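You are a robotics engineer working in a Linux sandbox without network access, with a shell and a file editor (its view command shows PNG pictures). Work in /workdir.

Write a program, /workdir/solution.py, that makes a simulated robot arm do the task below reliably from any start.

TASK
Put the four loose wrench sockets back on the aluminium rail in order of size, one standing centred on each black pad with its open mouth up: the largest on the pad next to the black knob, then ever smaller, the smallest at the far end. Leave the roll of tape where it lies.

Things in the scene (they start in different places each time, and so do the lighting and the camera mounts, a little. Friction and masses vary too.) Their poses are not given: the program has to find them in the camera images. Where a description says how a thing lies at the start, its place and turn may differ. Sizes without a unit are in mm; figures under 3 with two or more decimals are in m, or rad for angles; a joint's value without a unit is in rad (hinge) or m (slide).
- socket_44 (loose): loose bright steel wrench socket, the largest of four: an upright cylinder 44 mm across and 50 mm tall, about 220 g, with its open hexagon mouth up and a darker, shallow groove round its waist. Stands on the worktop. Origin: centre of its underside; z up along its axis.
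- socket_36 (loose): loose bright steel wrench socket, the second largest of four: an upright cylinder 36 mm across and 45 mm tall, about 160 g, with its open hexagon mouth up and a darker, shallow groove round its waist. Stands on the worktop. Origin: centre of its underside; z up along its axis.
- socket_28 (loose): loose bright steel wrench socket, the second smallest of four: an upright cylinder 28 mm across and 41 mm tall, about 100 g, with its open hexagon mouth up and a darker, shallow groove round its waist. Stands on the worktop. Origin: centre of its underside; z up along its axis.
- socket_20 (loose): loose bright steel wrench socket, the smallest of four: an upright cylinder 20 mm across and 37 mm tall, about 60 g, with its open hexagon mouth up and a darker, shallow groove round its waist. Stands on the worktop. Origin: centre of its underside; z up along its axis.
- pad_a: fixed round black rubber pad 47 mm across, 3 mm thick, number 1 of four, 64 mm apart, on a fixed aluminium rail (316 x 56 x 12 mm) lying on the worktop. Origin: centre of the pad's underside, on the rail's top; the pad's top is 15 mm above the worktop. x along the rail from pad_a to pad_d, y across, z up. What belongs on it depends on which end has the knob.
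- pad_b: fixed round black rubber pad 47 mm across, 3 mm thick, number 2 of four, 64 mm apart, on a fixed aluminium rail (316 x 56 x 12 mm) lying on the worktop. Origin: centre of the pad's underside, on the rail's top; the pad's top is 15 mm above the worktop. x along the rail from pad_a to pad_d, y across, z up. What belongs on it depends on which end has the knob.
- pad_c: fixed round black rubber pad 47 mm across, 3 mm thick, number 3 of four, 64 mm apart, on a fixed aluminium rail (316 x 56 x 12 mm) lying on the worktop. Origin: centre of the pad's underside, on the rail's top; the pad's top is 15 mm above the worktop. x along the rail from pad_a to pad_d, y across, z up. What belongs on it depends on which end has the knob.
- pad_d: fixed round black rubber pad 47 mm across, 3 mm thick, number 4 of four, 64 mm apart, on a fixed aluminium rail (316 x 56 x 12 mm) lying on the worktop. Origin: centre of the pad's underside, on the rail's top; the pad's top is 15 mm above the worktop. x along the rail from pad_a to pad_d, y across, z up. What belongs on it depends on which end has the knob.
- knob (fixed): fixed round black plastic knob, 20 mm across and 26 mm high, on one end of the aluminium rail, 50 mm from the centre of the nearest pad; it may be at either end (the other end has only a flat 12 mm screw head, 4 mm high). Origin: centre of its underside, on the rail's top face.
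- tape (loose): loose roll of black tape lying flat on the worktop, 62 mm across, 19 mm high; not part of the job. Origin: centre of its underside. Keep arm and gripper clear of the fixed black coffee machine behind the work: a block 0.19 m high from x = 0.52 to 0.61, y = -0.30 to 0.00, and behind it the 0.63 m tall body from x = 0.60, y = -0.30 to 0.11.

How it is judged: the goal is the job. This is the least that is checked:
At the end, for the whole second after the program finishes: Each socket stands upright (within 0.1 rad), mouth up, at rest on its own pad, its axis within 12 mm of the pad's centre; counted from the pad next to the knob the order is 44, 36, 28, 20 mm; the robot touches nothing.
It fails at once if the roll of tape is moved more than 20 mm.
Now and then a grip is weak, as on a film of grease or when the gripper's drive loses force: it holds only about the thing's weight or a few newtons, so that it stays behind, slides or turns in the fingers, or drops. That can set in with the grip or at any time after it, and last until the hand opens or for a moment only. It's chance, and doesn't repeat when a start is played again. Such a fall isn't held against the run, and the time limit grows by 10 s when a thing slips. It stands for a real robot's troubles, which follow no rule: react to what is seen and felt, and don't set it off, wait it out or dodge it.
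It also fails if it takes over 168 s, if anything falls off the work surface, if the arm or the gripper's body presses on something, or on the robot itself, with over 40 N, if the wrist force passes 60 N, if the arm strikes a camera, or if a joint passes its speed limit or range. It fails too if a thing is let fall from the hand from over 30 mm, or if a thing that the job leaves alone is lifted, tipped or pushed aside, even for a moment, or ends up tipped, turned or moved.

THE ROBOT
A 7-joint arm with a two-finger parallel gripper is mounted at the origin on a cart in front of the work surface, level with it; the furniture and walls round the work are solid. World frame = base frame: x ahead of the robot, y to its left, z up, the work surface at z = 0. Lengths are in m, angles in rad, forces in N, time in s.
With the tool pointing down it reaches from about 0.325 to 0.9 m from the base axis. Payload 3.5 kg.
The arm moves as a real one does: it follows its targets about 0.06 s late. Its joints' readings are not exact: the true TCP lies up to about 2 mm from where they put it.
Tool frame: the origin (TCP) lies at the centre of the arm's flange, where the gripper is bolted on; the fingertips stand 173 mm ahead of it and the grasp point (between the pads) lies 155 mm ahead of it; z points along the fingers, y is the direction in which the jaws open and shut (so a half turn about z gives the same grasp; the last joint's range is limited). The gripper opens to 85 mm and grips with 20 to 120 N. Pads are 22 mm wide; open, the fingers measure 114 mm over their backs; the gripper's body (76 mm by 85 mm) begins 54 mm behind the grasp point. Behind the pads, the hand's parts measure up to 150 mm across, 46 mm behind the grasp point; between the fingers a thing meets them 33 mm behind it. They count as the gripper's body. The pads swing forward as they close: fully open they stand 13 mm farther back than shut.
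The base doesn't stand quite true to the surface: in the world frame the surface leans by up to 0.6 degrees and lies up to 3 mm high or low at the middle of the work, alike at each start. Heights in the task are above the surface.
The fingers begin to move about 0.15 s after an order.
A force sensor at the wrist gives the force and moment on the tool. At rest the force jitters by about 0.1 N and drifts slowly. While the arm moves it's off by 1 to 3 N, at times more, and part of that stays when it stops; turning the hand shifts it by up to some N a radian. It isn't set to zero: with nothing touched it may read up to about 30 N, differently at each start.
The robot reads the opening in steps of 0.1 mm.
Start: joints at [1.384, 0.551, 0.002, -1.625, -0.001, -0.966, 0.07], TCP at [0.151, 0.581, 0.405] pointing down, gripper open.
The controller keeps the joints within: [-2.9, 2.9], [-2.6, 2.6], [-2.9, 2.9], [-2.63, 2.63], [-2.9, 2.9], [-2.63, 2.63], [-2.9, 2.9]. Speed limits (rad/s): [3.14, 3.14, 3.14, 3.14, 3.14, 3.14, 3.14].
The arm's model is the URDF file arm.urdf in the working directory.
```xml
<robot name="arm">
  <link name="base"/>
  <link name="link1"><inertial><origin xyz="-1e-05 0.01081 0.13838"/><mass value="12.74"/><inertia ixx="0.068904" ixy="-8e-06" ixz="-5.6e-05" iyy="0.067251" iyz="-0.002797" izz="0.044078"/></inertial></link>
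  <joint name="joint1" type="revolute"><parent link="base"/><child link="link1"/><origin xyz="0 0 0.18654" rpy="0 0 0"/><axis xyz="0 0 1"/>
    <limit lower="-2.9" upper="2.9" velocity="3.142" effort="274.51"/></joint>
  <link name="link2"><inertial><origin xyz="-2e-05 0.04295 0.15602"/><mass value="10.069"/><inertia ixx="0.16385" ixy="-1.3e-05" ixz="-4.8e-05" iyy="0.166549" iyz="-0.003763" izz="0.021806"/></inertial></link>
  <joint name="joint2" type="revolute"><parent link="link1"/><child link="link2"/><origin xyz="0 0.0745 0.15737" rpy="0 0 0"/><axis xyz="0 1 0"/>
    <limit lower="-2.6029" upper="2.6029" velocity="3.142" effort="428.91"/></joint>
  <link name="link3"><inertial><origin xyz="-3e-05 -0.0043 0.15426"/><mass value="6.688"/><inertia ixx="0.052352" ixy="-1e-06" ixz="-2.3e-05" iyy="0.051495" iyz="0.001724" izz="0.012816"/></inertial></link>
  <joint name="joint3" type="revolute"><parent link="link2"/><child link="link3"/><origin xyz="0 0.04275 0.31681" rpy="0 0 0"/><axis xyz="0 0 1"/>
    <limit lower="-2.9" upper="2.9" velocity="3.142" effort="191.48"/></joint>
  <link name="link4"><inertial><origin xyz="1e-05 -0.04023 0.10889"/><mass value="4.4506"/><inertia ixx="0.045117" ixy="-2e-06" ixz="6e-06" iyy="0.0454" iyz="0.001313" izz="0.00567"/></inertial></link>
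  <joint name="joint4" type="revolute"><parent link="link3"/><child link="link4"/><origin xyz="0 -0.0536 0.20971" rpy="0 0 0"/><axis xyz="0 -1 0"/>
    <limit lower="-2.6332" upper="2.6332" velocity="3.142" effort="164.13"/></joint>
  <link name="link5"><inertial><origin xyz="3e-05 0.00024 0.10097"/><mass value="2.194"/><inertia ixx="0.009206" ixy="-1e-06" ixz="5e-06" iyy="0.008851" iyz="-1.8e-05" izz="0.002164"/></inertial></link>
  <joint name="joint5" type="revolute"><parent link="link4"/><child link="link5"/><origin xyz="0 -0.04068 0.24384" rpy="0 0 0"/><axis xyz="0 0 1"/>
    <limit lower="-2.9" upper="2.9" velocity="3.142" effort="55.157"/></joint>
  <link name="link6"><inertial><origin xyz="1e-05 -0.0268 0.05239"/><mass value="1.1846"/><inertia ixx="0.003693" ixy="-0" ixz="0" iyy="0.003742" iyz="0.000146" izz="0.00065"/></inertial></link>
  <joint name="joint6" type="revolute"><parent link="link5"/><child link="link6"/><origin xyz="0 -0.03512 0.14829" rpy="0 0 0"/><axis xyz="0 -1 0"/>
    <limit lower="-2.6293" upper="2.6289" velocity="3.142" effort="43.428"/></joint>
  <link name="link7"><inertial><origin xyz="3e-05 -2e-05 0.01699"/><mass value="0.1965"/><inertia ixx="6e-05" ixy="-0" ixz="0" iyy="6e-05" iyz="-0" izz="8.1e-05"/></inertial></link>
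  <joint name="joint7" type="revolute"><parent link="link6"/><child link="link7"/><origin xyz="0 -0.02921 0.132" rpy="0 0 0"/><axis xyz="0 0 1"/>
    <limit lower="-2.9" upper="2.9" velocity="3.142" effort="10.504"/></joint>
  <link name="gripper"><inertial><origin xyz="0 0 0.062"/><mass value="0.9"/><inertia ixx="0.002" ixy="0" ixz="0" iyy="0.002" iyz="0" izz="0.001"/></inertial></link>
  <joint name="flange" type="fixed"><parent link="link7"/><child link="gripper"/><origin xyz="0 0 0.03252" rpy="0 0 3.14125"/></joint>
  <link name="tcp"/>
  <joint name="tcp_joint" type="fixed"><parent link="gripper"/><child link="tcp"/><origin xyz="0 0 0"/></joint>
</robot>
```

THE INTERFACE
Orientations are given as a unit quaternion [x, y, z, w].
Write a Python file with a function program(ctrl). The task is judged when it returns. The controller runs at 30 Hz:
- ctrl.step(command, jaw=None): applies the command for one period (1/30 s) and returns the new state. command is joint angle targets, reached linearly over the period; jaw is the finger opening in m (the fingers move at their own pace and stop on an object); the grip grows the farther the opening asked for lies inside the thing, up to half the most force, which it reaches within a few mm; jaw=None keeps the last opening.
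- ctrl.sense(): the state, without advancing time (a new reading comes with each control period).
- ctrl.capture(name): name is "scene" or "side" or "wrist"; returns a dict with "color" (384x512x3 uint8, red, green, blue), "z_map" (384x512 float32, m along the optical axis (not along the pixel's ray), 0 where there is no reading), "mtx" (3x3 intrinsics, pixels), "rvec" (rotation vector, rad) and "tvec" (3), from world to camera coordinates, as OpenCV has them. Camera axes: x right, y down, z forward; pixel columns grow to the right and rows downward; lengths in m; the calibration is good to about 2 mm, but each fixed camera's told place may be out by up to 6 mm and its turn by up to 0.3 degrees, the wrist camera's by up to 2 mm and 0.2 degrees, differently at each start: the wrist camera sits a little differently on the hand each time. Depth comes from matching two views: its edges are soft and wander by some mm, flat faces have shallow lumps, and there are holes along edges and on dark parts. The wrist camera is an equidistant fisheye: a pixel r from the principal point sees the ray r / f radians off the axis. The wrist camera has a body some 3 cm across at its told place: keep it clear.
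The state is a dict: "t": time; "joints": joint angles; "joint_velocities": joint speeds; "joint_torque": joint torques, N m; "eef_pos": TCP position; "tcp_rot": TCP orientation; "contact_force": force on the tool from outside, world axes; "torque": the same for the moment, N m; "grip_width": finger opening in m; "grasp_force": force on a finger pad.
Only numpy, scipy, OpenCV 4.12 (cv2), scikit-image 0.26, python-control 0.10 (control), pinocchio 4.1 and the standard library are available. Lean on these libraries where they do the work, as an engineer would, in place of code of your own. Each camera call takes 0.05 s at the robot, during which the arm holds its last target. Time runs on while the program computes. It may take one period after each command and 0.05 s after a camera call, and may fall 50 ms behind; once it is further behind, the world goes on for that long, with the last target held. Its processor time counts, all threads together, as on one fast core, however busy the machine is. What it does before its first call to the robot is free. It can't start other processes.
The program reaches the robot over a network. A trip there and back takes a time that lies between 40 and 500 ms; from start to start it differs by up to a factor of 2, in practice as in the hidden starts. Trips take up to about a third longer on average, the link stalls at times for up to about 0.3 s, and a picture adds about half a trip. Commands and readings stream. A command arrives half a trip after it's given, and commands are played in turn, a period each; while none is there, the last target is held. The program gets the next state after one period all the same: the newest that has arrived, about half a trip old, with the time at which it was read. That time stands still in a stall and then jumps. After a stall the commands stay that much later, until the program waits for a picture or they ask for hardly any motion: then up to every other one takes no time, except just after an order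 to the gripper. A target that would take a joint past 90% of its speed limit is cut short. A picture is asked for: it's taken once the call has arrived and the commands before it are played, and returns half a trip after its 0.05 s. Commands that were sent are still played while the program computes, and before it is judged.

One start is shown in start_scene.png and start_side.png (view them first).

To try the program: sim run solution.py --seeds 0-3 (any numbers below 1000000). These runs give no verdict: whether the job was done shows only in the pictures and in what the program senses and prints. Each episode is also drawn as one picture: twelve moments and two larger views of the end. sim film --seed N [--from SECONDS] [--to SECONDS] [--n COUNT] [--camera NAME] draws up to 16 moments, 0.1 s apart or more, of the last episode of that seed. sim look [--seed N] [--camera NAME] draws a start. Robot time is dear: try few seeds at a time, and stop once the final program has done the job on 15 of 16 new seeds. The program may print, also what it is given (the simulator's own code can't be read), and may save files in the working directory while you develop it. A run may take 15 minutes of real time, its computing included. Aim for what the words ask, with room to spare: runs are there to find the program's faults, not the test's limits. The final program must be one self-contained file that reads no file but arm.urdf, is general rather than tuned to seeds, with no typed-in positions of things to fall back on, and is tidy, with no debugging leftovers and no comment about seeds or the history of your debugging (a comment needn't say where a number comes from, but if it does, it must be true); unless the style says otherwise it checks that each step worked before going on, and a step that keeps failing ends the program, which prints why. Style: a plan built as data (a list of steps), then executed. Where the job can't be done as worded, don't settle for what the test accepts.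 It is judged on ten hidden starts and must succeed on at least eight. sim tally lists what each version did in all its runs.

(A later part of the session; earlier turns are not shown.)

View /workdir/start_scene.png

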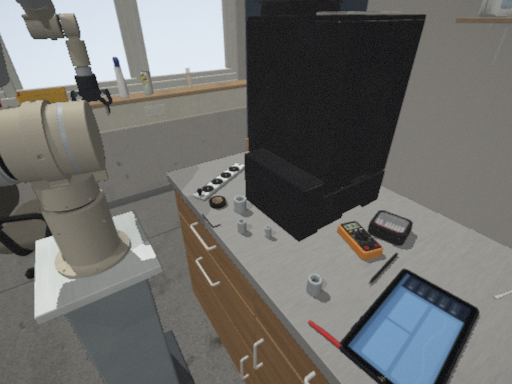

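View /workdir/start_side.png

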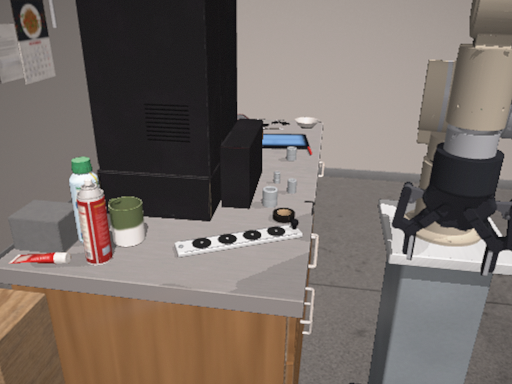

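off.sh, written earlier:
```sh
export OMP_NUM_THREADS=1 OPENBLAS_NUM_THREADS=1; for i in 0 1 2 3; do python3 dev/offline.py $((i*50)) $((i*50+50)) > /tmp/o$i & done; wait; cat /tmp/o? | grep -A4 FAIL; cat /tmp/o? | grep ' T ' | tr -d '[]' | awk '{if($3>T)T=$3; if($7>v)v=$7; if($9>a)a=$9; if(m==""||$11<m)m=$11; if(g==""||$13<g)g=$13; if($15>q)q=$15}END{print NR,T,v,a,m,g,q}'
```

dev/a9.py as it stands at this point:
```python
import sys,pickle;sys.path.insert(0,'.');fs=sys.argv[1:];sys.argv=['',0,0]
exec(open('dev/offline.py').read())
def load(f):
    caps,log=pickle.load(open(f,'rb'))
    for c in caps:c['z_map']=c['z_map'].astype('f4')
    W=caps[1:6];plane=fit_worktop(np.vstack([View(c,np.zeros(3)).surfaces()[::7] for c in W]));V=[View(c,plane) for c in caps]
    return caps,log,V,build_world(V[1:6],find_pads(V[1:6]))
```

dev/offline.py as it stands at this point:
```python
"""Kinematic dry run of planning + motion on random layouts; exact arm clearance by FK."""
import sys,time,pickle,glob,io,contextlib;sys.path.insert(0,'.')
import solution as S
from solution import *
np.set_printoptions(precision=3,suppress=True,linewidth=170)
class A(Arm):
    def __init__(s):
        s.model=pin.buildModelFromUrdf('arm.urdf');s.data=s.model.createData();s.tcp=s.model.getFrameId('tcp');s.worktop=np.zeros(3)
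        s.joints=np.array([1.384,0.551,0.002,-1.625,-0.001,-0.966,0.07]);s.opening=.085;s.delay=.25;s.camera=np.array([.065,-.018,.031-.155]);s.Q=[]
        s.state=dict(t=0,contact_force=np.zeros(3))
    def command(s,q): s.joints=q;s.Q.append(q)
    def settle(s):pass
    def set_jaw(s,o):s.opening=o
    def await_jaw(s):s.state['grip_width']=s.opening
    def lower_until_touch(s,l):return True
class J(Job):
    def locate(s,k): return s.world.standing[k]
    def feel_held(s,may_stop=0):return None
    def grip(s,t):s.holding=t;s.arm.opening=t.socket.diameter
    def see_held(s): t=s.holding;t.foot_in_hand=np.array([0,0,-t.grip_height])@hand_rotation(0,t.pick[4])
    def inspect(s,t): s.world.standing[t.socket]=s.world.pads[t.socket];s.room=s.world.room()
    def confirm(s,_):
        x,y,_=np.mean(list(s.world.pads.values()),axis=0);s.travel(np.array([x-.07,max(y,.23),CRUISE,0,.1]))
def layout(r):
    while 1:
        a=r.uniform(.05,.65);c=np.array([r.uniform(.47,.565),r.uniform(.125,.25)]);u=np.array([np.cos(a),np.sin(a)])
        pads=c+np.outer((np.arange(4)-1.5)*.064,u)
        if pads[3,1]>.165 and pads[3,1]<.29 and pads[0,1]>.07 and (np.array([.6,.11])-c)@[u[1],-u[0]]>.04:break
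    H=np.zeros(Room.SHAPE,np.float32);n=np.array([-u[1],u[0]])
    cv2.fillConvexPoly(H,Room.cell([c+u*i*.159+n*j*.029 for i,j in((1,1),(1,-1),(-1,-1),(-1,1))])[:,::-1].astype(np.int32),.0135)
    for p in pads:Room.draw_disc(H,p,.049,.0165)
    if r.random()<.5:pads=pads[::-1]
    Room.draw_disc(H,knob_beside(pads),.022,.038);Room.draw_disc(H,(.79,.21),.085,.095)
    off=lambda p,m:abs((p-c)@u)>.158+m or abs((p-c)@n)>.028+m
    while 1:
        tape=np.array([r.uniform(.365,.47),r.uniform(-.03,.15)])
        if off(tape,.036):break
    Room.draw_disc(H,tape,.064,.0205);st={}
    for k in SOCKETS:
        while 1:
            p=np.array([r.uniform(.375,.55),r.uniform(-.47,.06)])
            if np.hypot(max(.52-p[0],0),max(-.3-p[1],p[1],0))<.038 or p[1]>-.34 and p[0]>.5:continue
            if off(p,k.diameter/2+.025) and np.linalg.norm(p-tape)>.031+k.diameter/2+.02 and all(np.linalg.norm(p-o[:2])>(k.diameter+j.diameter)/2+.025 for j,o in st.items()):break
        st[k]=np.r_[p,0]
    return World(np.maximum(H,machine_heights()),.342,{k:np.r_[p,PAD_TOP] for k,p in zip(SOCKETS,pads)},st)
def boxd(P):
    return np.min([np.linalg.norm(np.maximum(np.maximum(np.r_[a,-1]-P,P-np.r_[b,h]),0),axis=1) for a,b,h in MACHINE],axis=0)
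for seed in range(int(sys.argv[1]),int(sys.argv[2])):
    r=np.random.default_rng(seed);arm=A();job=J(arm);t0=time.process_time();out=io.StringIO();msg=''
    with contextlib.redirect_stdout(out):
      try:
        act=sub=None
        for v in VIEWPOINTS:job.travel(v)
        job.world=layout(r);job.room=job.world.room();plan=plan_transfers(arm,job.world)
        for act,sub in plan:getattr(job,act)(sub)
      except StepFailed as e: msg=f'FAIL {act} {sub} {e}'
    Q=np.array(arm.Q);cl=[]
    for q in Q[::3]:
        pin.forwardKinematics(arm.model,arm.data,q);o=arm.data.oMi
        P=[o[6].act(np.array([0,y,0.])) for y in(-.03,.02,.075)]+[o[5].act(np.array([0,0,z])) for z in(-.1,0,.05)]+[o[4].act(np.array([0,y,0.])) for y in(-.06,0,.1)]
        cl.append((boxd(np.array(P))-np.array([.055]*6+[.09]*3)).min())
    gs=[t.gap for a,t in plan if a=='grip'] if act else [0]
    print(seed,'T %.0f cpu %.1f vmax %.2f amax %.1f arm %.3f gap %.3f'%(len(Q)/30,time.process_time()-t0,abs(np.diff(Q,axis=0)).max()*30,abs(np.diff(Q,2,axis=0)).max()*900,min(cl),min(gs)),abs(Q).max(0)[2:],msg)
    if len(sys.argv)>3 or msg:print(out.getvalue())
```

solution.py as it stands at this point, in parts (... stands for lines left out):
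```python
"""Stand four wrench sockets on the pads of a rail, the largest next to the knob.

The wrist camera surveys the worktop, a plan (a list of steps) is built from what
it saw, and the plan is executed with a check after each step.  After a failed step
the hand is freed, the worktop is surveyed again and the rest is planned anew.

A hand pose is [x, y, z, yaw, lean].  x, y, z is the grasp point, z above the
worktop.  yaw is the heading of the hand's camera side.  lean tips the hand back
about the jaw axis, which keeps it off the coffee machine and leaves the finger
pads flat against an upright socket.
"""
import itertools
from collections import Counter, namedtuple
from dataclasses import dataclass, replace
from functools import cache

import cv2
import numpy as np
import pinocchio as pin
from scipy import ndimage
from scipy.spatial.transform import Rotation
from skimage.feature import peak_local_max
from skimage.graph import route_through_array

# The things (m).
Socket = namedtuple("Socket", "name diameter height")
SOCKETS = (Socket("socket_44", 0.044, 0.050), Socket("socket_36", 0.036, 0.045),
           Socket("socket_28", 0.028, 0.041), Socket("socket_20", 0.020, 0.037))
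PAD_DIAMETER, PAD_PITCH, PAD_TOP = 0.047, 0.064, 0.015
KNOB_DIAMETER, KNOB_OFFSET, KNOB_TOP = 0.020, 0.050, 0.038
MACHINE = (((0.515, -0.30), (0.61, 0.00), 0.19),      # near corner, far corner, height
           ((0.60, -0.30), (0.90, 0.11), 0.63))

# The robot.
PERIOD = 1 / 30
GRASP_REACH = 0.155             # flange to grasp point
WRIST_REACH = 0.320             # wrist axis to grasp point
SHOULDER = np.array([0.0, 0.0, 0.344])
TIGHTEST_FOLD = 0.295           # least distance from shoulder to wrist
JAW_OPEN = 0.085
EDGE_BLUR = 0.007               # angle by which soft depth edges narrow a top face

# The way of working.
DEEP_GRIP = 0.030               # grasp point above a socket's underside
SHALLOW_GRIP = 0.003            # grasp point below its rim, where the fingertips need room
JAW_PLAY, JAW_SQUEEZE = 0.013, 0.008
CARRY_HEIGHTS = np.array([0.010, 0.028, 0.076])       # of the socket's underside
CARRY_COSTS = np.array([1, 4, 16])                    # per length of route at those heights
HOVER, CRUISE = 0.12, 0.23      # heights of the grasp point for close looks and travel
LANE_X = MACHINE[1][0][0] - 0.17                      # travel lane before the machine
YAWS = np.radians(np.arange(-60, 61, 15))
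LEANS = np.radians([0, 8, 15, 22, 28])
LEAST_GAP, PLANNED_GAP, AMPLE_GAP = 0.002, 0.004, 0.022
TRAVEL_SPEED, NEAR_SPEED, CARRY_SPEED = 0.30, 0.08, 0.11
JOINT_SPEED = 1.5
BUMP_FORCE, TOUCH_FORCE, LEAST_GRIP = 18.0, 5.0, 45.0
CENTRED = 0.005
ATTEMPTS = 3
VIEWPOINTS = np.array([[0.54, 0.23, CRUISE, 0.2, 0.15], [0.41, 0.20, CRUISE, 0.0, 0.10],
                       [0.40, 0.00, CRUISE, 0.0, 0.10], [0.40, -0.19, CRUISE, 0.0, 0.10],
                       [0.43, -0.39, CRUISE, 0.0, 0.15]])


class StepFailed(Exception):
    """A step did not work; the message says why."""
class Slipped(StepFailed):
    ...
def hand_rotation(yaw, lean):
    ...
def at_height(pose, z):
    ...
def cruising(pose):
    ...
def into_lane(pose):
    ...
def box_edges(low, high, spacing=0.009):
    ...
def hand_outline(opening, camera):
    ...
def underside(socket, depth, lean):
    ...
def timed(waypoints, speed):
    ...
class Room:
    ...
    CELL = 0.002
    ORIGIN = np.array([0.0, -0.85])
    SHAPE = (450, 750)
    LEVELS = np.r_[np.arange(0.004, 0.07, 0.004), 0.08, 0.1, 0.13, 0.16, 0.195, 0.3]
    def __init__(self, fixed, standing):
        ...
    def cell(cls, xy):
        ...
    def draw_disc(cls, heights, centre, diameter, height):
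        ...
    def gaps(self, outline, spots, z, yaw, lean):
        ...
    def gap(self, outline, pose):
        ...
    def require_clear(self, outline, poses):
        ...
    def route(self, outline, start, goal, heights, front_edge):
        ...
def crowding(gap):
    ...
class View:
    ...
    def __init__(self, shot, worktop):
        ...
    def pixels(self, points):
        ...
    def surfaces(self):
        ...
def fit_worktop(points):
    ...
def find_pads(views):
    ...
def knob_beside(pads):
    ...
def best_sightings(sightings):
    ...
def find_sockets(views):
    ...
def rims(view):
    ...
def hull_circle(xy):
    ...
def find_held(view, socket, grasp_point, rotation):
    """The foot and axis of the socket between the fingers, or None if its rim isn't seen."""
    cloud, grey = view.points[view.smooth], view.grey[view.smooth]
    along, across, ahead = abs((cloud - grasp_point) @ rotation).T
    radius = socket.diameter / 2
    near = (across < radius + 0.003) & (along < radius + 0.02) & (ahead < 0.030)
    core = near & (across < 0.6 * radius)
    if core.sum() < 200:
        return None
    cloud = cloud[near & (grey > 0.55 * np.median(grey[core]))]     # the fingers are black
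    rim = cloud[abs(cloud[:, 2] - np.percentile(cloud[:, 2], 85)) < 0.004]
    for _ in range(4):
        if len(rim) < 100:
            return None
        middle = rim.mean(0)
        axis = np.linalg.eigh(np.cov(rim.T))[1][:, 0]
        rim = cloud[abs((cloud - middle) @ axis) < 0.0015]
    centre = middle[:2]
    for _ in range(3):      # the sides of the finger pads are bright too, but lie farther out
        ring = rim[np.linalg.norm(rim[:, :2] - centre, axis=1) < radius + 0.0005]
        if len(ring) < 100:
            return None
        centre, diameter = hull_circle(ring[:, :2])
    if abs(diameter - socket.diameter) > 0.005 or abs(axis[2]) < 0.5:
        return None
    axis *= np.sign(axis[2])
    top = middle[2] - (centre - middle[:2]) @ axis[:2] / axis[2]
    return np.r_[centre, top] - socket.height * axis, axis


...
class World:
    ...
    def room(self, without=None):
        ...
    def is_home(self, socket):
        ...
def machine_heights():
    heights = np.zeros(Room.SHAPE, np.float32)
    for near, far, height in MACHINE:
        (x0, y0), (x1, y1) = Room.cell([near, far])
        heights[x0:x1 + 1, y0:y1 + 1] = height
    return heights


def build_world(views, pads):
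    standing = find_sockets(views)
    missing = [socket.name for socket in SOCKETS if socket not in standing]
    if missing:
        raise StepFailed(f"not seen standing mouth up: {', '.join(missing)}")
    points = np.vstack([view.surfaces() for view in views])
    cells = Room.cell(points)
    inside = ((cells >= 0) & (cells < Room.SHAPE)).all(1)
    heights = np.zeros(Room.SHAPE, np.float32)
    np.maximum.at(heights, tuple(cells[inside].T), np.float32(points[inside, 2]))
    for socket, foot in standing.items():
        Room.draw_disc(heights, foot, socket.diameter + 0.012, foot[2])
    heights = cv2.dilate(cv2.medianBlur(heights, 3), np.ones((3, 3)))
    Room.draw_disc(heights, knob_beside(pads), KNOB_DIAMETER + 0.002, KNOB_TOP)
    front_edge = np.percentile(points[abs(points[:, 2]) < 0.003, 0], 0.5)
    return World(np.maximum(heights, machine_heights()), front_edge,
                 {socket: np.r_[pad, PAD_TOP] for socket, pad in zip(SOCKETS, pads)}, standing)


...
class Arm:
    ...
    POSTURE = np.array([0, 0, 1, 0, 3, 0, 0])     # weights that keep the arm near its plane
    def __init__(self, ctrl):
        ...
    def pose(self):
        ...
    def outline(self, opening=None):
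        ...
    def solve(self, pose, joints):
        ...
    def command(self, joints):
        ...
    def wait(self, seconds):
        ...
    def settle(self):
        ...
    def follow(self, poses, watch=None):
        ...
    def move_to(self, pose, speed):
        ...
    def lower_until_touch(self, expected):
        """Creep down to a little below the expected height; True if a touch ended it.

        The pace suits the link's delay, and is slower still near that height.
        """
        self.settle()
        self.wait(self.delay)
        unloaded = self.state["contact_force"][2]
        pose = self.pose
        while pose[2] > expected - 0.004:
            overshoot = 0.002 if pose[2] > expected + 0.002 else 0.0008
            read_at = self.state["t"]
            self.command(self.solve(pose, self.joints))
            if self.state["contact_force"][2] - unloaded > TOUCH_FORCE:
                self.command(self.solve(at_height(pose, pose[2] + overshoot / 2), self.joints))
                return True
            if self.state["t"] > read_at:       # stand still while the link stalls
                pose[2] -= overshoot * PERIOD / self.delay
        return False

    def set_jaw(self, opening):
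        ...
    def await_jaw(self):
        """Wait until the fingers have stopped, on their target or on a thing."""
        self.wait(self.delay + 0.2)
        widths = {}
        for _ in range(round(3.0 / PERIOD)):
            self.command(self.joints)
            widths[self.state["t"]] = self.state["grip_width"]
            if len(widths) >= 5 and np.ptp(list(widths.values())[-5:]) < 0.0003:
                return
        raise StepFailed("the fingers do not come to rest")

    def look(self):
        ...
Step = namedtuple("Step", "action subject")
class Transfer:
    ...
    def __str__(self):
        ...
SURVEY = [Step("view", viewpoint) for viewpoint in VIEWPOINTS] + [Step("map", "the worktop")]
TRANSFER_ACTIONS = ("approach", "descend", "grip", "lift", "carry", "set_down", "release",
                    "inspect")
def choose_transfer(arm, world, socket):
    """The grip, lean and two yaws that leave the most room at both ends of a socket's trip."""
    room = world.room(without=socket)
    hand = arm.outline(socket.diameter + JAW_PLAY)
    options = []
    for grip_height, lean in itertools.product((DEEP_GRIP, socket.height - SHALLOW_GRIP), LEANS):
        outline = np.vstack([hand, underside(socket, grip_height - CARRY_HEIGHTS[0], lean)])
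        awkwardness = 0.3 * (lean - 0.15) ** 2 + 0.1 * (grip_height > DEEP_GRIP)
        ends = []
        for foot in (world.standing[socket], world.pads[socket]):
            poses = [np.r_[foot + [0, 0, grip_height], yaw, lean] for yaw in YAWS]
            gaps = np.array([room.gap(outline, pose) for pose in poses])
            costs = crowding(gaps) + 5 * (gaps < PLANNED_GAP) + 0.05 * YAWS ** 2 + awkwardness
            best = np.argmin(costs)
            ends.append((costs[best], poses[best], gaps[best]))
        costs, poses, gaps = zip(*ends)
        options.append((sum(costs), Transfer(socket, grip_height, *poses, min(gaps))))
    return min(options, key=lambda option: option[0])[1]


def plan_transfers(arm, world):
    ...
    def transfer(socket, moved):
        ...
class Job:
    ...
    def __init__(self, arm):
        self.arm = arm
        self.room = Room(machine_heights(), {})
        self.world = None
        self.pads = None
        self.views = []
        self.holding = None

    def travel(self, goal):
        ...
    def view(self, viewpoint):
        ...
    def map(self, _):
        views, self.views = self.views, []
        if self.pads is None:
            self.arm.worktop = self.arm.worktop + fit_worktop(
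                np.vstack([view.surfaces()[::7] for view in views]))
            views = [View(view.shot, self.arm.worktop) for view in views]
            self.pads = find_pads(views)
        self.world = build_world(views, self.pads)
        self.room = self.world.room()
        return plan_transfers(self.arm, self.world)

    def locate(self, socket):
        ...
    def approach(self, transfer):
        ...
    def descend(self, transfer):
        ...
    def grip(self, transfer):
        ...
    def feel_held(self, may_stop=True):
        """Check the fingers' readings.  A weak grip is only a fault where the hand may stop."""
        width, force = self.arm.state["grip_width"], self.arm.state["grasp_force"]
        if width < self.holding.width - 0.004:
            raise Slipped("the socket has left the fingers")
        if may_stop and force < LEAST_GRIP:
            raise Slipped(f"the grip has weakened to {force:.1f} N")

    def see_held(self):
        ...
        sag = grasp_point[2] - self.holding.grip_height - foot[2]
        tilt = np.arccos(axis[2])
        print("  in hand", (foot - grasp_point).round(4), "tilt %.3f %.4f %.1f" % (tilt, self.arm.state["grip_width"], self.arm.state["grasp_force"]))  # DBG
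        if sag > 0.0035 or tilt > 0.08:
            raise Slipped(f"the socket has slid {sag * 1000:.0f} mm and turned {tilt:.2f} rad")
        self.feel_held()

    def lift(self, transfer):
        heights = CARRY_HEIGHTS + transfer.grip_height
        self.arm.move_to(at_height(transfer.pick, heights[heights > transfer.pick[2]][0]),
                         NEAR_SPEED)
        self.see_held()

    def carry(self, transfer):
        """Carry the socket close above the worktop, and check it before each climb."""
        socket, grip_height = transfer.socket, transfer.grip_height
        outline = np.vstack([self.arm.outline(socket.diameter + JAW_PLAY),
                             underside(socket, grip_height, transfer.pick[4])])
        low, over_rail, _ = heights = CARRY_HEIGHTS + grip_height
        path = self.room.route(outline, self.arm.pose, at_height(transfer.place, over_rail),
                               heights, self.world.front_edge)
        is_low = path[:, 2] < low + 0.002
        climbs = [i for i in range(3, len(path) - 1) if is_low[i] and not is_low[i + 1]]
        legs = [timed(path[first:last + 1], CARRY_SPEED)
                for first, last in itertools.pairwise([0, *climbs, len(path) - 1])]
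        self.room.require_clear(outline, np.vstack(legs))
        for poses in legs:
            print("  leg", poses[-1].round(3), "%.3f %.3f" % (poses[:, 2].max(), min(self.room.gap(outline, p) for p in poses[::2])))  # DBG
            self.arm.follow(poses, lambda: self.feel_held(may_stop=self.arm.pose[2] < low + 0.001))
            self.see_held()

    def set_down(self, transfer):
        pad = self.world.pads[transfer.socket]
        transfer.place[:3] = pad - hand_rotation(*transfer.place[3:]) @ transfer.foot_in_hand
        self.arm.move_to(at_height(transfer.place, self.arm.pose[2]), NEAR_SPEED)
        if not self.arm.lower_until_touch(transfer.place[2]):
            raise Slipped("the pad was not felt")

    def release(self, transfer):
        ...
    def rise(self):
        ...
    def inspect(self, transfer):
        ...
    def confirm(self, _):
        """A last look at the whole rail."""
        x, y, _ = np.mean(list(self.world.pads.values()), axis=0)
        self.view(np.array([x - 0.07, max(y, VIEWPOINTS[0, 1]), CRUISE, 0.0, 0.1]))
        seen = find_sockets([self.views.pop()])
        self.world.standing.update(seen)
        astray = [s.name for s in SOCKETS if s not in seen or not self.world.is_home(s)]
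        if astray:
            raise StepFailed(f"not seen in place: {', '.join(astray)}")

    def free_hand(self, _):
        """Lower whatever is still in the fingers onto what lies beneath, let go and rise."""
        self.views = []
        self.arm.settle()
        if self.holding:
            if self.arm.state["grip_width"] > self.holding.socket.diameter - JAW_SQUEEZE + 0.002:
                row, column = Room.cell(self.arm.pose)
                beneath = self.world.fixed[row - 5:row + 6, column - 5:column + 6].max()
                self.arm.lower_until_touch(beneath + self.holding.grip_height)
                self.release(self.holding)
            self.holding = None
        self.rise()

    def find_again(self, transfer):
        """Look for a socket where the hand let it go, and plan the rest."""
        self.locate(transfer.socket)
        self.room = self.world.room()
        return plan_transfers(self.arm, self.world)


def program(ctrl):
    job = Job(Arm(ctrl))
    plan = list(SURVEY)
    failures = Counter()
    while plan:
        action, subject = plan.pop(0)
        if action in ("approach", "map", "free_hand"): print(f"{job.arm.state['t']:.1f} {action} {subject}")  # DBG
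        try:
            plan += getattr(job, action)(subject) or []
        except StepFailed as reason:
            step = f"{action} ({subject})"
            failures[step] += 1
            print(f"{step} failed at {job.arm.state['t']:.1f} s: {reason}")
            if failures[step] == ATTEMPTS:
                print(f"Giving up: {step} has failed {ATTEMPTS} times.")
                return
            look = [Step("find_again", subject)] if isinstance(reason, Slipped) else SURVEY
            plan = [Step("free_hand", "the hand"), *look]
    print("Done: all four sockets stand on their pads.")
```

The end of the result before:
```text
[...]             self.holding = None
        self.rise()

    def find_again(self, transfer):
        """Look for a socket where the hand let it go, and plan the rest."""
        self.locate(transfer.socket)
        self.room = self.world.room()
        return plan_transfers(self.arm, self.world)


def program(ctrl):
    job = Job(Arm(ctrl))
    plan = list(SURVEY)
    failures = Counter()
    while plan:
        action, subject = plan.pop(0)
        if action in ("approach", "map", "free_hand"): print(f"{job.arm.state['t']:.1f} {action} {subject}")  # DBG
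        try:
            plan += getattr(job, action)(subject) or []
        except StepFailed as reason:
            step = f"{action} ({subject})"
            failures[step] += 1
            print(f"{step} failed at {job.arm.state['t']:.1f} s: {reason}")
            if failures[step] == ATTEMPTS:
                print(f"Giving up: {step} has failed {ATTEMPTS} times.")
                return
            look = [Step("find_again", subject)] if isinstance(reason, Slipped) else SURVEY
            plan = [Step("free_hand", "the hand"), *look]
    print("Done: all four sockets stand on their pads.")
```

```bash
cd /workdir; python3 - <<'E'
s=open('solution.py').read()
def rep(a,b):
    global s
    assert s.count(a)==1,(s.count(a),a)
    s=s.replace(a,b)
rep('''it saw, and the plan is executed with a check after each step.  After a failed step
the hand is freed, the worktop is surveyed again and the rest is planned anew.
''','''it saw, and the plan is executed with a check in each step.  After a failed step
the hand puts down what it holds, looks again, and the rest is planned anew.
''')
rep('''MACHINE = (((0.515, -0.30), (0.61, 0.00), 0.19),      # near corner, far corner, height
           ((0.60, -0.30), (0.90, 0.11), 0.63))''','''# The coffee machine's block (5 mm added in front) and body: near corner, far corner, height.
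MACHINE = (((0.515, -0.30), (0.61, 0.00), 0.19), ((0.60, -0.30), (0.90, 0.11), 0.63))''')
rep("JAW_PLAY, JAW_SQUEEZE = 0.013, 0.008\n","JAW_PLAY, JAW_SQUEEZE = 0.013, 0.008                  # opening above and below a diameter\n")
rep("JOINT_SPEED = 1.5\n","JOINT_SPEED = 1.5               # rad/s\n")
rep("CENTRED = 0.005\n","CENTRED = 0.005                 # farther from its pad's centre, a socket is set again\n")
rep("VIEWPOINTS = np","# Hand poses from which the wrist camera covers the worktop beside and before the machine.\nVIEWPOINTS = np")
rep("from dataclasses import","from contextlib import suppress\nfrom dataclasses import")
rep('''        self.settle()
        self.wait(self.delay)
        unloaded''','''        self.wait(self.delay + 0.2)
        unloaded''')
rep('''        self.views = []
        self.arm.settle()
''','''        self.views = []
        self.arm.wait(self.arm.delay)
''')
rep('''        for poses in legs:
''','''
        def watch():
            lowered = at_height(self.arm.pose, low)
            self.feel_held(may_stop=self.room.gap(outline, lowered) > LEAST_GAP)

        for poses in legs:
''')
rep("lambda: self.feel_held(may_stop=self.arm.pose[2] < low + 0.001))","watch)")
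rep("A weak grip is only a fault where the hand may stop.","A weak grip is a fault where the socket can be put down.")
rep("np.array([x - 0.07, max(y, VIEWPOINTS[0, 1]), CRUISE, 0.0, 0.1])","np.array([x - 0.07, y + 0.02, CRUISE + 0.04, 0.0, 0.1])")
rep('''                print(f"Giving up: {step} has failed {ATTEMPTS} times.")
''','''                print(f"Giving up: {step} has failed {ATTEMPTS} times.")
                with suppress(StepFailed):
                    job.free_hand(None)
''')
open('solution.py','w').write(s)
o=open('dev/offline.py').read()
o=o.replace("x-.07,max(y,.23),CRUISE","x-.07,y+.02,CRUISE+.04");open('dev/offline.py','w').write(o)
r=open('dev/rec.py').read()
r=r.replace("def program(ctrl):\n    r=Rec(ctrl)",'''class Inject(Rec):
    """Loosens the jaws unannounced: on grips 1, 3 in the low carry / at the lift, on grip 5 while crossing onto the rail."""
    n=0;k=0;loose=False;armed=False
    def fake(s,st): return dict(st,grasp_force=60.,grip_width=s.w) if s.loose else st
    def sense(s): return s.fake(s.c.sense())
    def step(s,q,jaw=None):
        if jaw is not None:
            s.loose=False;s.armed=any(abs(jaw+.008-d)<1e-6 for d in(.044,.036,.028,.02));s.n+=s.armed;s.k=0;s.d=jaw+.008
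        s.k+=1;st=s.c.sense();z=st['eef_pos'][2]+.155*m.Rotation.from_quat(st['tcp_rot']).as_matrix()[2,2]
        if s.armed and (s.n==1 and s.k==62 or s.n==3 and s.k==22 or s.n==5 and z>.054):
            s.armed=False;s.loose=True;s.w=st['grip_width'];jaw=s.d+.0005;print('INJECT',s.n,st['t'])
        return s.fake(Rec.step(s,q,jaw))
def program(ctrl):
    r=Inject(ctrl)''')
open('dev/inject.py','w').write(r)
E
bash dev/off.sh; sim run dev/inject.py --seeds 3-4 | cut -c1-220
```

```text
200 76 1.51 18.9 0.012 0.005 2.546
seed 3: ran (164.58 s, 3.9 s of it while the program computed)
  peaks (forces smoothed over 0.04 s; joint_speed as a share of its limit): {'wrist_N': 55.25, 'joint_speed': 0.44}
  printed:
    10.3 map the worktop
    [('socket_28', [0.456, -0.049, 0.03, 0.0, 0.384], [0.516, 0.205, 0.045, 0.0, 0.384], 0.021), ('socket_44', [0.433, -0.163, 0.03, 0.0, 0.262], [0.397, 0.156, 0.045, 0.0, 0.262], 0.016), ('socket_36', [0.404, -0.341, 0
    10.3 approach socket_28
      in hand [ 0.0002 -0.0008 -0.0309] tilt 0.004 0.0264 59.2
      leg [0.518 0.132 0.04  0.    0.384] 0.040 0.021
    INJECT 1 17.7
    carry (socket_28) failed at 19.7 s: the socket is not seen upright in the hand
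    19.7 free_hand the hand
    find_again (socket_28) failed at 25.5 s: socket_28 is not seen standing mouth up
    25.5 free_hand the hand
    34.9 map the worktop
    [('socket_28', [0.463, 0.091, 0.03, -0.262, 0.14], [0.516, 0.205, 0.045, 0.0, 0.14], 0.021), ('socket_44', [0.432, -0.163, 0.03, 0.0, 0.262], [0.397, 0.156, 0.045, 0.0, 0.262], 0.014), ('socket_36', [0.404, -0.341, 0
    34.9 approach socket_28
      in hand [-0.     -0.0008 -0.0306] tilt 0.008 0.0264 59.2
      leg [ 0.501  0.122  0.04  -0.087  0.14 ] 0.040 0.025
      in hand [-0.0003 -0.001  -0.0306] tilt 0.012 0.0264 59.2
      leg [0.516 0.205 0.058 0.    0.14 ] 0.058 0.024
      in hand [-0.0004 -0.0011 -0.0305] tilt 0.018 0.0264 59.1
    socket_28 is on its pad, 0.6 mm off centre
    50.2 approach socket_44
    INJECT 3 56.2167
      in hand [-0.0001 -0.0009 -0.0403] tilt 0.004 0.0428 60.0
    lift (socket_44) failed at 57.0 s: the socket has slid 10 mm and turned 0.00 rad
    57.0 free_hand the hand
    [('socket_44', [0.433, -0.164, 0.03, 0.0, 0.262], [0.397, 0.156, 0.045, 0.0, 0.262], 0.014), ('socket_36', [0.404, -0.341, 0.03, 0.0, 0.14], [0.456, 0.181, 0.045, 0.262, 0.14], 0.02), ('socket_20', [0.48, -0.359, 0.0
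    63.0 approach socket_44
      in hand [ 0.0008 -0.001  -0.0306] tilt 0.002 0.0428 61.0
      leg [ 0.448  0.086  0.04  -0.     0.262] 0.040 0.022
      in hand [ 0.0003 -0.001  -0.0305] tilt 0.005 0.0428 61.1
      leg [0.397 0.156 0.058 0.    0.262] 0.058 0.014
      in hand [ 0.0008 -0.001  -0.0305] tilt 0.003 0.0428 61.1
    socket_44 is on its pad, 0.7 mm off centre
    78.6 approach socket_36
      in hand [ 0.0007 -0.001  -0.0306] tilt 0.003 0.0346 60.0
      leg [0.461 0.099 0.04  0.    0.14 ] 0.040 0.019
      in hand [ 0.0002 -0.001  -0.0305] tilt 0.006 0.0346 60.0
      leg [0.456 0.181 0.058 0.262 0.14 ] 0.058 0.019
    INJECT 5 91.2417
    carry (socket_36) failed at 92.3 s: the hand bumped into something
    92.3 free_hand the hand
    109.4 map the worktop
    [('socket_36', [0.463, 0.113, 0.03, -1.047, 0.14], [0.456, 0.181, 0.045, 0.262, 0.14], 0.018), ('socket_20', [0.479, -0.359, 0.03, 0.0, 0.384], [0.575, 0.23, 0.045, 0.262, 0.384], 0.021)]
    109.4 approach socket_36
      in hand [-0.0005 -0.0006 -0.0306] tilt 0.006 0.0346 60.0
      leg [ 0.465  0.108  0.04  -0.262  0.14 ] 0.040 0.016
      in hand [-0.0002 -0.0011 -0.0305] tilt 0.004 0.0346 59.8
      leg [0.456 0.181 0.058 0.262 0.14 ] 0.058 0.019
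      in hand [ 0.0004 -0.0011 -0.0304] tilt 0.006 0.0346 59.8
    socket_36 is on its pad, 0.5 mm off centre
    126.6 approach socket_20
    lift (socket_20) failed at 134.0 s: the socket is not seen upright in the hand
    134.0 free_hand the hand
    [('socket_20', [0.48, -0.36, 0.03, 0.0, 0.262], [0.575, 0.23, 0.045, 0.0, 0.262], 0.019)]
    139.0 approach socket_20
      in hand [ 0.0005 -0.0012 -0.0306] tilt 0.007 0.0181 58.6
      leg [ 0.561  0.15   0.04  -0.262  0.262] 0.040 0.012
      in hand [-0.     -0.0015 -0.0306] tilt 0.005 0.0181 58.6
      leg [ 0.575  0.23   0.058 -0.     0.262] 0.058 0.019
      in hand [ 0.0008 -0.0011 -0.0306] tilt 0.005 0.0181 58.6
    socket_20 is on its pad, 0.5 mm off centre
    Done: all four sockets stand on their pads.
    data/r_221266.pkl
seed 4: ran (64.88 s, 7.31 s of it while the program computed)
  peaks (forces smoothed over 0.04 s; joint_speed as a share of its limit): {'wrist_N': 9.62, 'joint_speed': 0.44}
  printed:
    10.3 map the worktop
    [('socket_44', [0.419, -0.047, 0.03, -0.785, 0.14], [0.605, 0.239, 0.045, 0.0, 0.14], 0.017), ('socket_20', [0.419, -0.115, 0.03, 0.0, 0.14], [0.415, 0.212, 0.045, 0.0, 0.14], 0.029), ('socket_28', [0.369, -0.283, 0.
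    10.3 approach socket_44
      in hand [-0.0006 -0.0029 -0.0301] tilt 0.001 0.0429 61.6
      leg [ 0.541  0.154  0.04  -0.     0.14 ] 0.040 0.021
    INJECT 1 17.6583
    carry (socket_44) failed at 21.7 s: the socket is not seen upright in the hand
    21.7 free_hand the hand
    find_again (socket_44) failed at 27.4 s: socket_44 is not seen standing mouth up
    27.4 free_hand the hand
    36.5 map the worktop
    map (the worktop) failed at 36.5 s: in no order is there room to move all the sockets
    36.5 free_hand the hand
    48.3 map the worktop
    map (the worktop) failed at 48.3 s: in no order is there room to move all the sockets
    48.3 free_hand the hand
    61.0 map the worktop
    map (the worktop) failed at 61.0 s: in no order is there room to move all the sockets
    Giving up: map (the worktop) has failed 3 times.
    data/r_221145.pkl
seed 3 drawn, picture: /workdir/pics/film_19_3.png
seed 4 drawn, picture: /workdir/pics/film_19_4.png
2 run
```

```bash
cd /workdir; cat > dev/a12.py <<'E'
exec(open('dev/a9.py').read())
caps,log,V,w=load('data/r_221145.pkl');arm=A();print([round(c['s']['t'],1) for c in caps])
w=build_world(V[10:15],np.array([p[:2] for p in w.pads.values()]));print(w.standing,w.pads)
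for k in SOCKETS:
    t=choose_transfer(arm,w,k);print(k.name,t.pick,t.place,t.gap)
ims=[caps[i]['color'][...,::-1] for i in(7,8,11,12)]
caps,log=pickle.load(open('data/r_221266.pkl','rb'));print([round(c['s']['t'],1) for c in caps])
i=[j for j,c in enumerate(caps) if abs(c['s']['t']-134)<.2][0];c=caps[i];c['z_map']=c['z_map'].astype('f4');print(c['s']['grasp_force'],c['s']['grip_width'])
v=View(c,np.zeros(3));h=cv2.applyColorMap(np.clip((v.points[...,2]-.02)/.04*255,0,255).astype(np.uint8),cv2.COLORMAP_TURBO);h[~v.smooth]=0
z=lambda im:cv2.resize(im[225:321,240:368],None,fx=4,fy=4,interpolation=0)
ims2=[c['color'][...,::-1],z(c['color'][...,::-1]),z(h),caps[i+1]['color'][...,::-1]]
cv2.imwrite('m.png',np.vstack([np.hstack(ims),np.hstack(ims2)]))
E
python3 dev/a12.py
```

View /workdir/m.png

```text
[0.3, 3.7, 5.3, 7.0, 8.7, 10.3, 13.8, 16.9, 21.7, 27.4, 29.9, 31.4, 33.1, 34.8, 36.5, 41.7, 43.2, 44.9, 46.6, 48.3, 54.4, 55.9, 57.6, 59.3, 61.0]
{Socket(name='socket_28', diameter=0.028, height=0.041): array([ 0.369, -0.283,  0.   ]), Socket(name='socket_36', diameter=0.036, height=0.045): array([ 0.458, -0.46 ,  0.   ]), Socket(name='socket_20', diameter=0.02, height=0.037): array([ 0.419, -0.115,  0.   ]), Socket(name='socket_44', diameter=0.044, height=0.05): array([0.424, 0.056, 0.   ])} {Socket(name='socket_44', diameter=0.044, height=0.05): array([0.605, 0.239, 0.015]), Socket(name='socket_36', diameter=0.036, height=0.045): array([0.542, 0.23 , 0.015]), Socket(name='socket_28', diameter=0.028, height=0.041): array([0.478, 0.221, 0.015]), Socket(name='socket_20', diameter=0.02, height=0.037): array([0.415, 0.212, 0.015])}
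socket_44 [0.424 0.056 0.03  0.    0.14 ] [0.605 0.239 0.045 0.    0.14 ] 0.003000000026077032
socket_36 [ 0.458 -0.46   0.03   0.     0.14 ] [0.542 0.23  0.045 0.    0.14 ] 0.06499379128217697
socket_28 [ 0.369 -0.283  0.03   0.     0.14 ] [0.478 0.221 0.045 0.    0.14 ] 0.08100000023841858
socket_20 [ 0.419 -0.115  0.03   0.     0.14 ] [0.415 0.212 0.045 0.    0.14 ] 0.029000001028180122
[0.3, 3.6, 5.2, 6.9, 8.6, 10.3, 13.8, 17.1, 19.7, 25.5, 28.2, 29.8, 31.5, 33.1, 34.9, 38.6, 41.8, 43.2, 44.9, 50.2, 53.8, 57.0, 63.0, 65.2, 68.4, 71.5, 73.1, 78.6, 82.3, 85.7, 90.7, 102.8, 104.3, 106.0, 107.7, 109.4, 113.2, 116.7, 118.9, 121.2, 126.6, 130.8, 134.0, 139.0, 141.1, 144.4, 152.5, 154.4, 159.9, 162.9]
58.56847286224365 0.018078
```

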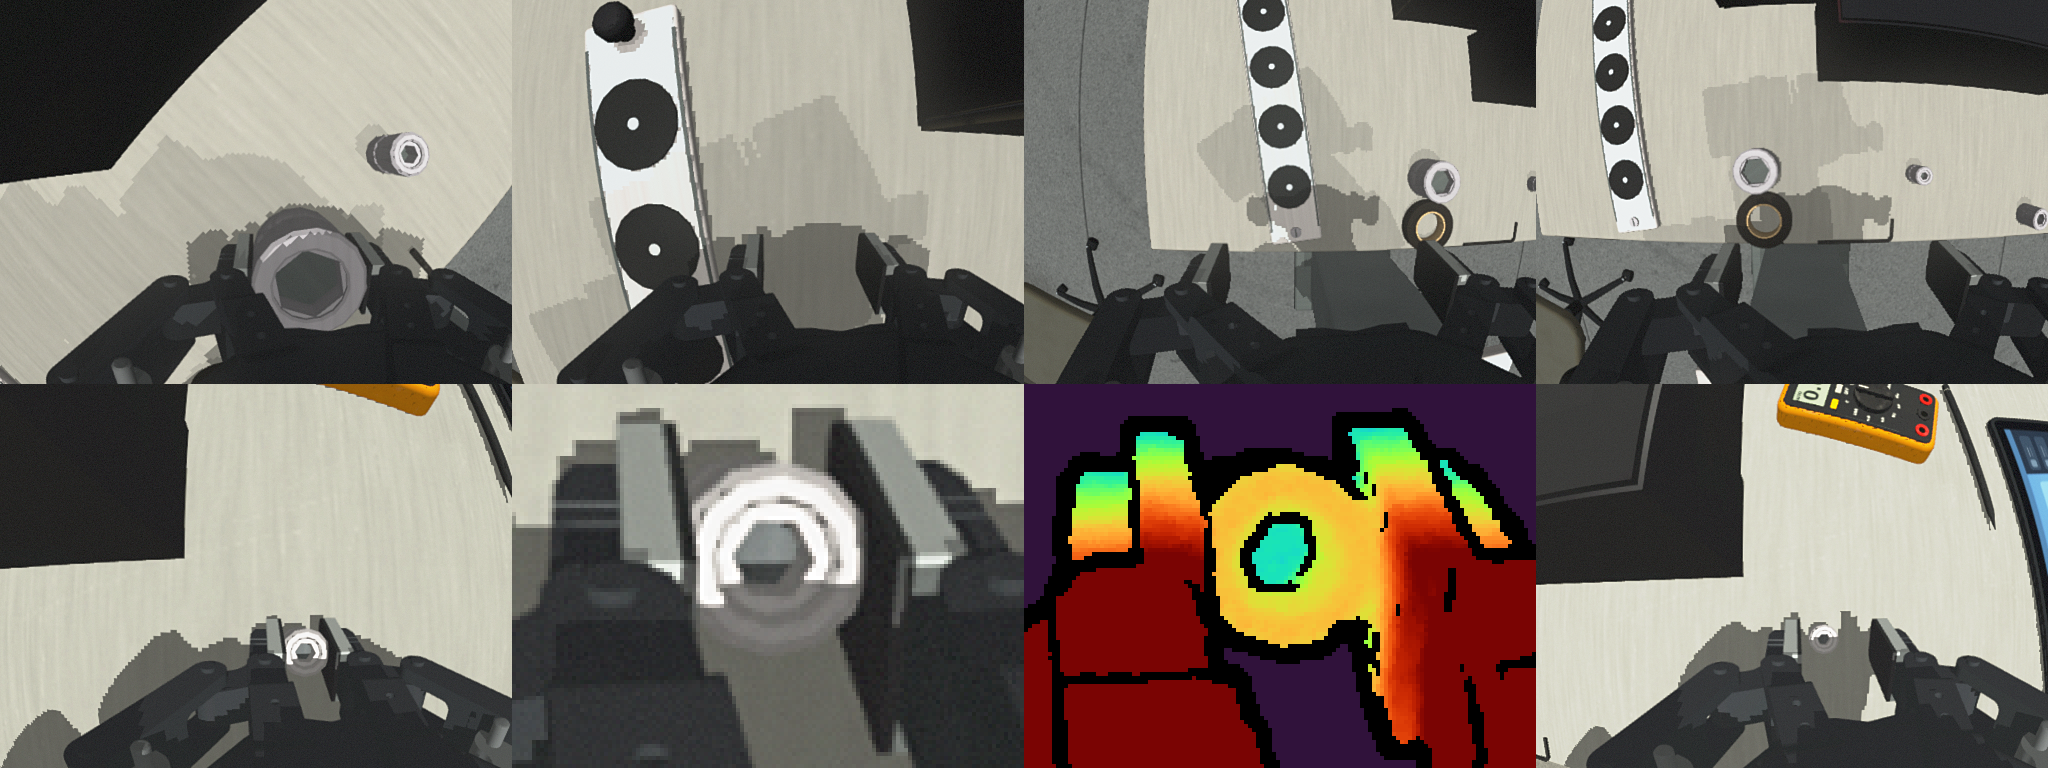

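```bash
cd /workdir; python3 - <<'E'
s=open('solution.py').read()
def rep(a,b):
    global s
    assert s.count(a)==1,(s.count(a),a)
    s=s.replace(a,b)
def between(a,b,new):
    global s
    i=s.index(a);j=s.index(b,i) if b else len(s);s=s[:i]+new+s[j:]
between("    cloud, grey = view.points[view.smooth]","    rim = cloud[abs(cloud[:, 2] - np.perc",'''    black = np.median(view.grey[view.fingers])
    cloud = view.points[view.smooth & (view.grey > 1.4 * black)]
    along, across, ahead = abs((cloud - grasp_point) @ rotation).T
    radius = socket.diameter / 2
    cloud = cloud[(across < radius + 0.003) & (along < radius + 0.02) & (ahead < 0.030)]
    if len(cloud) < 200:
        return None
''')
rep('''        outline = np.vstack([hand, underside(socket, grip_height - CARRY_HEIGHTS[0], lean)])
''','''        loaded = np.vstack([hand, underside(socket, grip_height - CARRY_HEIGHTS[0], lean)])
''')
rep("for foot in (world.standing[socket], world.pads[socket]):","for foot, outline in ((world.standing[socket], hand), (world.pads[socket], loaded)):")
between("    def lift(self","    def set_down",'''    def loaded_outline(self, transfer):
        """The held socket, and the hand with room to open."""
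        return np.vstack([self.arm.outline(transfer.socket.diameter + JAW_PLAY),
                          underside(transfer.socket, transfer.grip_height, transfer.pick[4])])

    def lift(self, transfer):
        """Lift the socket to the lowest carrying height at which it is clear of things."""
        outline = self.loaded_outline(transfer)
        poses = [at_height(transfer.pick, z) for z in CARRY_HEIGHTS + transfer.grip_height]
        clear = (pose for pose in poses if self.room.gap(outline, pose) >= PLANNED_GAP)
        self.arm.move_to(next(clear, poses[-1]), NEAR_SPEED)
        self.see_held()

    def carry(self, transfer):
        """Carry the socket close above the worktop, checking it before and after each climb."""
        outline = self.loaded_outline(transfer)
        low, over_rail, _ = heights = CARRY_HEIGHTS + transfer.grip_height
        path = self.room.route(outline, self.arm.pose, at_height(transfer.place, over_rail),
                               heights, self.world.front_edge)
        is_low = path[:, 2] < low + 0.002
        climbs = np.flatnonzero(is_low[:-1] & ~is_low[1:])
        stops = sorted({0, *climbs, *(climbs + 1), len(path) - 1})
        legs = [timed(path[first:last + 1], CARRY_SPEED if is_low[first] else CROSSING_SPEED)
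                for first, last in itertools.pairwise(stops)]
        self.room.require_clear(outline, np.vstack(legs))

        def watch():
            lowered = at_height(self.arm.pose, low)
            self.feel_held(may_stop=self.room.gap(outline, lowered) > LEAST_GAP)

        for poses in legs:
            print("  leg", poses[-1].round(3), "%.3f %.3f" % (poses[:, 2].max(), min(self.room.gap(outline, p) for p in poses[::2])))  # DBG
            self.arm.follow(poses, watch)
            self.see_held()

''')
rep("TRAVEL_SPEED, NEAR_SPEED, CARRY_SPEED = 0.30, 0.08, 0.11","TRAVEL_SPEED, NEAR_SPEED, CARRY_SPEED, CROSSING_SPEED = 0.30, 0.08, 0.11, 0.06")
rep('''        self.world = build_world(views, self.pads)
''','''        known = self.world.fixed if self.world else machine_heights()
        self.world = build_world(views, self.pads, known)
''')
rep("def build_world(views, pads):\n",'def build_world(views, pads, known):\n    """The sockets\' places, and a height map of the rest that adds to the known one."""\n')
rep("World(np.maximum(heights, machine_heights()),","World(np.maximum(heights, known),")
open('solution.py','w').write(s)
E
sed -i 's/find_pads(V\[1:6\]))/find_pads(V[1:6]),machine_heights())/' dev/a9.py
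cat > dev/a13.py <<'E'
exec(open('dev/a9.py').read())
arm=A();rows=[]
for f in sorted(glob.glob('data/r_*')):
    caps,log=pickle.load(open(f,'rb'))
    for c in caps:
        if c['jaw'] and c['s']['grasp_force']>5:
            c['z_map']=c['z_map'].astype('f4');v=View(c,np.zeros(3))
            k=min(SOCKETS,key=lambda s:abs(s.diameter-c['s']['grip_width']));arm.joints=c['q'];R=hand_rotation(*arm.pose[3:]);g=v.eye-R@np.array([.065,-.018,-.1237])
            h=find_held(v,k,g,R)
            if h is None: print('NONE',f,c['s']['t'],k.name);continue
            foot,ax=h;top=foot+ax*k.height;t=np.linspace(0,6.28,40);px=v.pixels(top+np.c_[np.cos(t),np.sin(t),0*t]*k.diameter*.4).astype(int)
            rows.append([k.diameter,arm.pose[4],*(1e3*(foot-g)@hand_rotation(arm.pose[3],0)),np.arccos(ax[2]),np.percentile(v.grey[px[:,1],px[:,0]],15)/np.median(v.grey[v.fingers])])
rows=np.array(rows)
for d in (.02,.028,.036,.044):
    r=rows[rows[:,0]==d];print(d,len(r),r.min(0)[1:],r.mean(0)[1:],r.max(0)[1:])
E
python3 dev/a13.py; bash dev/off.sh
```

```text
NONE data/r_218779.pkl 57.3167 socket_20
NONE data/r_220671.pkl 17.0333 socket_20
NONE data/r_220671.pkl 19.1667 socket_20
NONE data/r_220671.pkl 20.7667 socket_20
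NONE data/r_220811.pkl 17.2417 socket_20
NONE data/r_220813.pkl 55.025 socket_20
NONE data/r_221266.pkl 133.9917 socket_20
0.02 23 [-0.    -0.472 -0.74  30.014  0.004  1.794] [ 0.178  0.137  0.788 30.656  0.013  3.063] [ 0.489  0.796  2.197 31.371  0.026  4.31 ]
0.028 30 [ 0.14  -0.471 -0.573 30.473  0.003  2.529] [ 0.25   0.056  0.638 30.82   0.01   3.554] [ 0.489  0.705  2.479 31.398  0.019  4.975]
0.036 30 [ 0.14   0.036 -0.972 30.415  0.002  2.459] [ 0.26   0.314  0.56  30.755  0.006  3.359] [ 0.489  0.744  2.526 31.218  0.009  4.925]
0.044 33 [ 0.14   0.05  -0.935 30.047  0.001  2.178] [ 0.321  0.531  0.834 33.339  0.005  3.698] [ 0.489  1.589  2.487 48.416  0.008  6.025]
200 94 1.51 18.9 0.012 0.005 2.546
```

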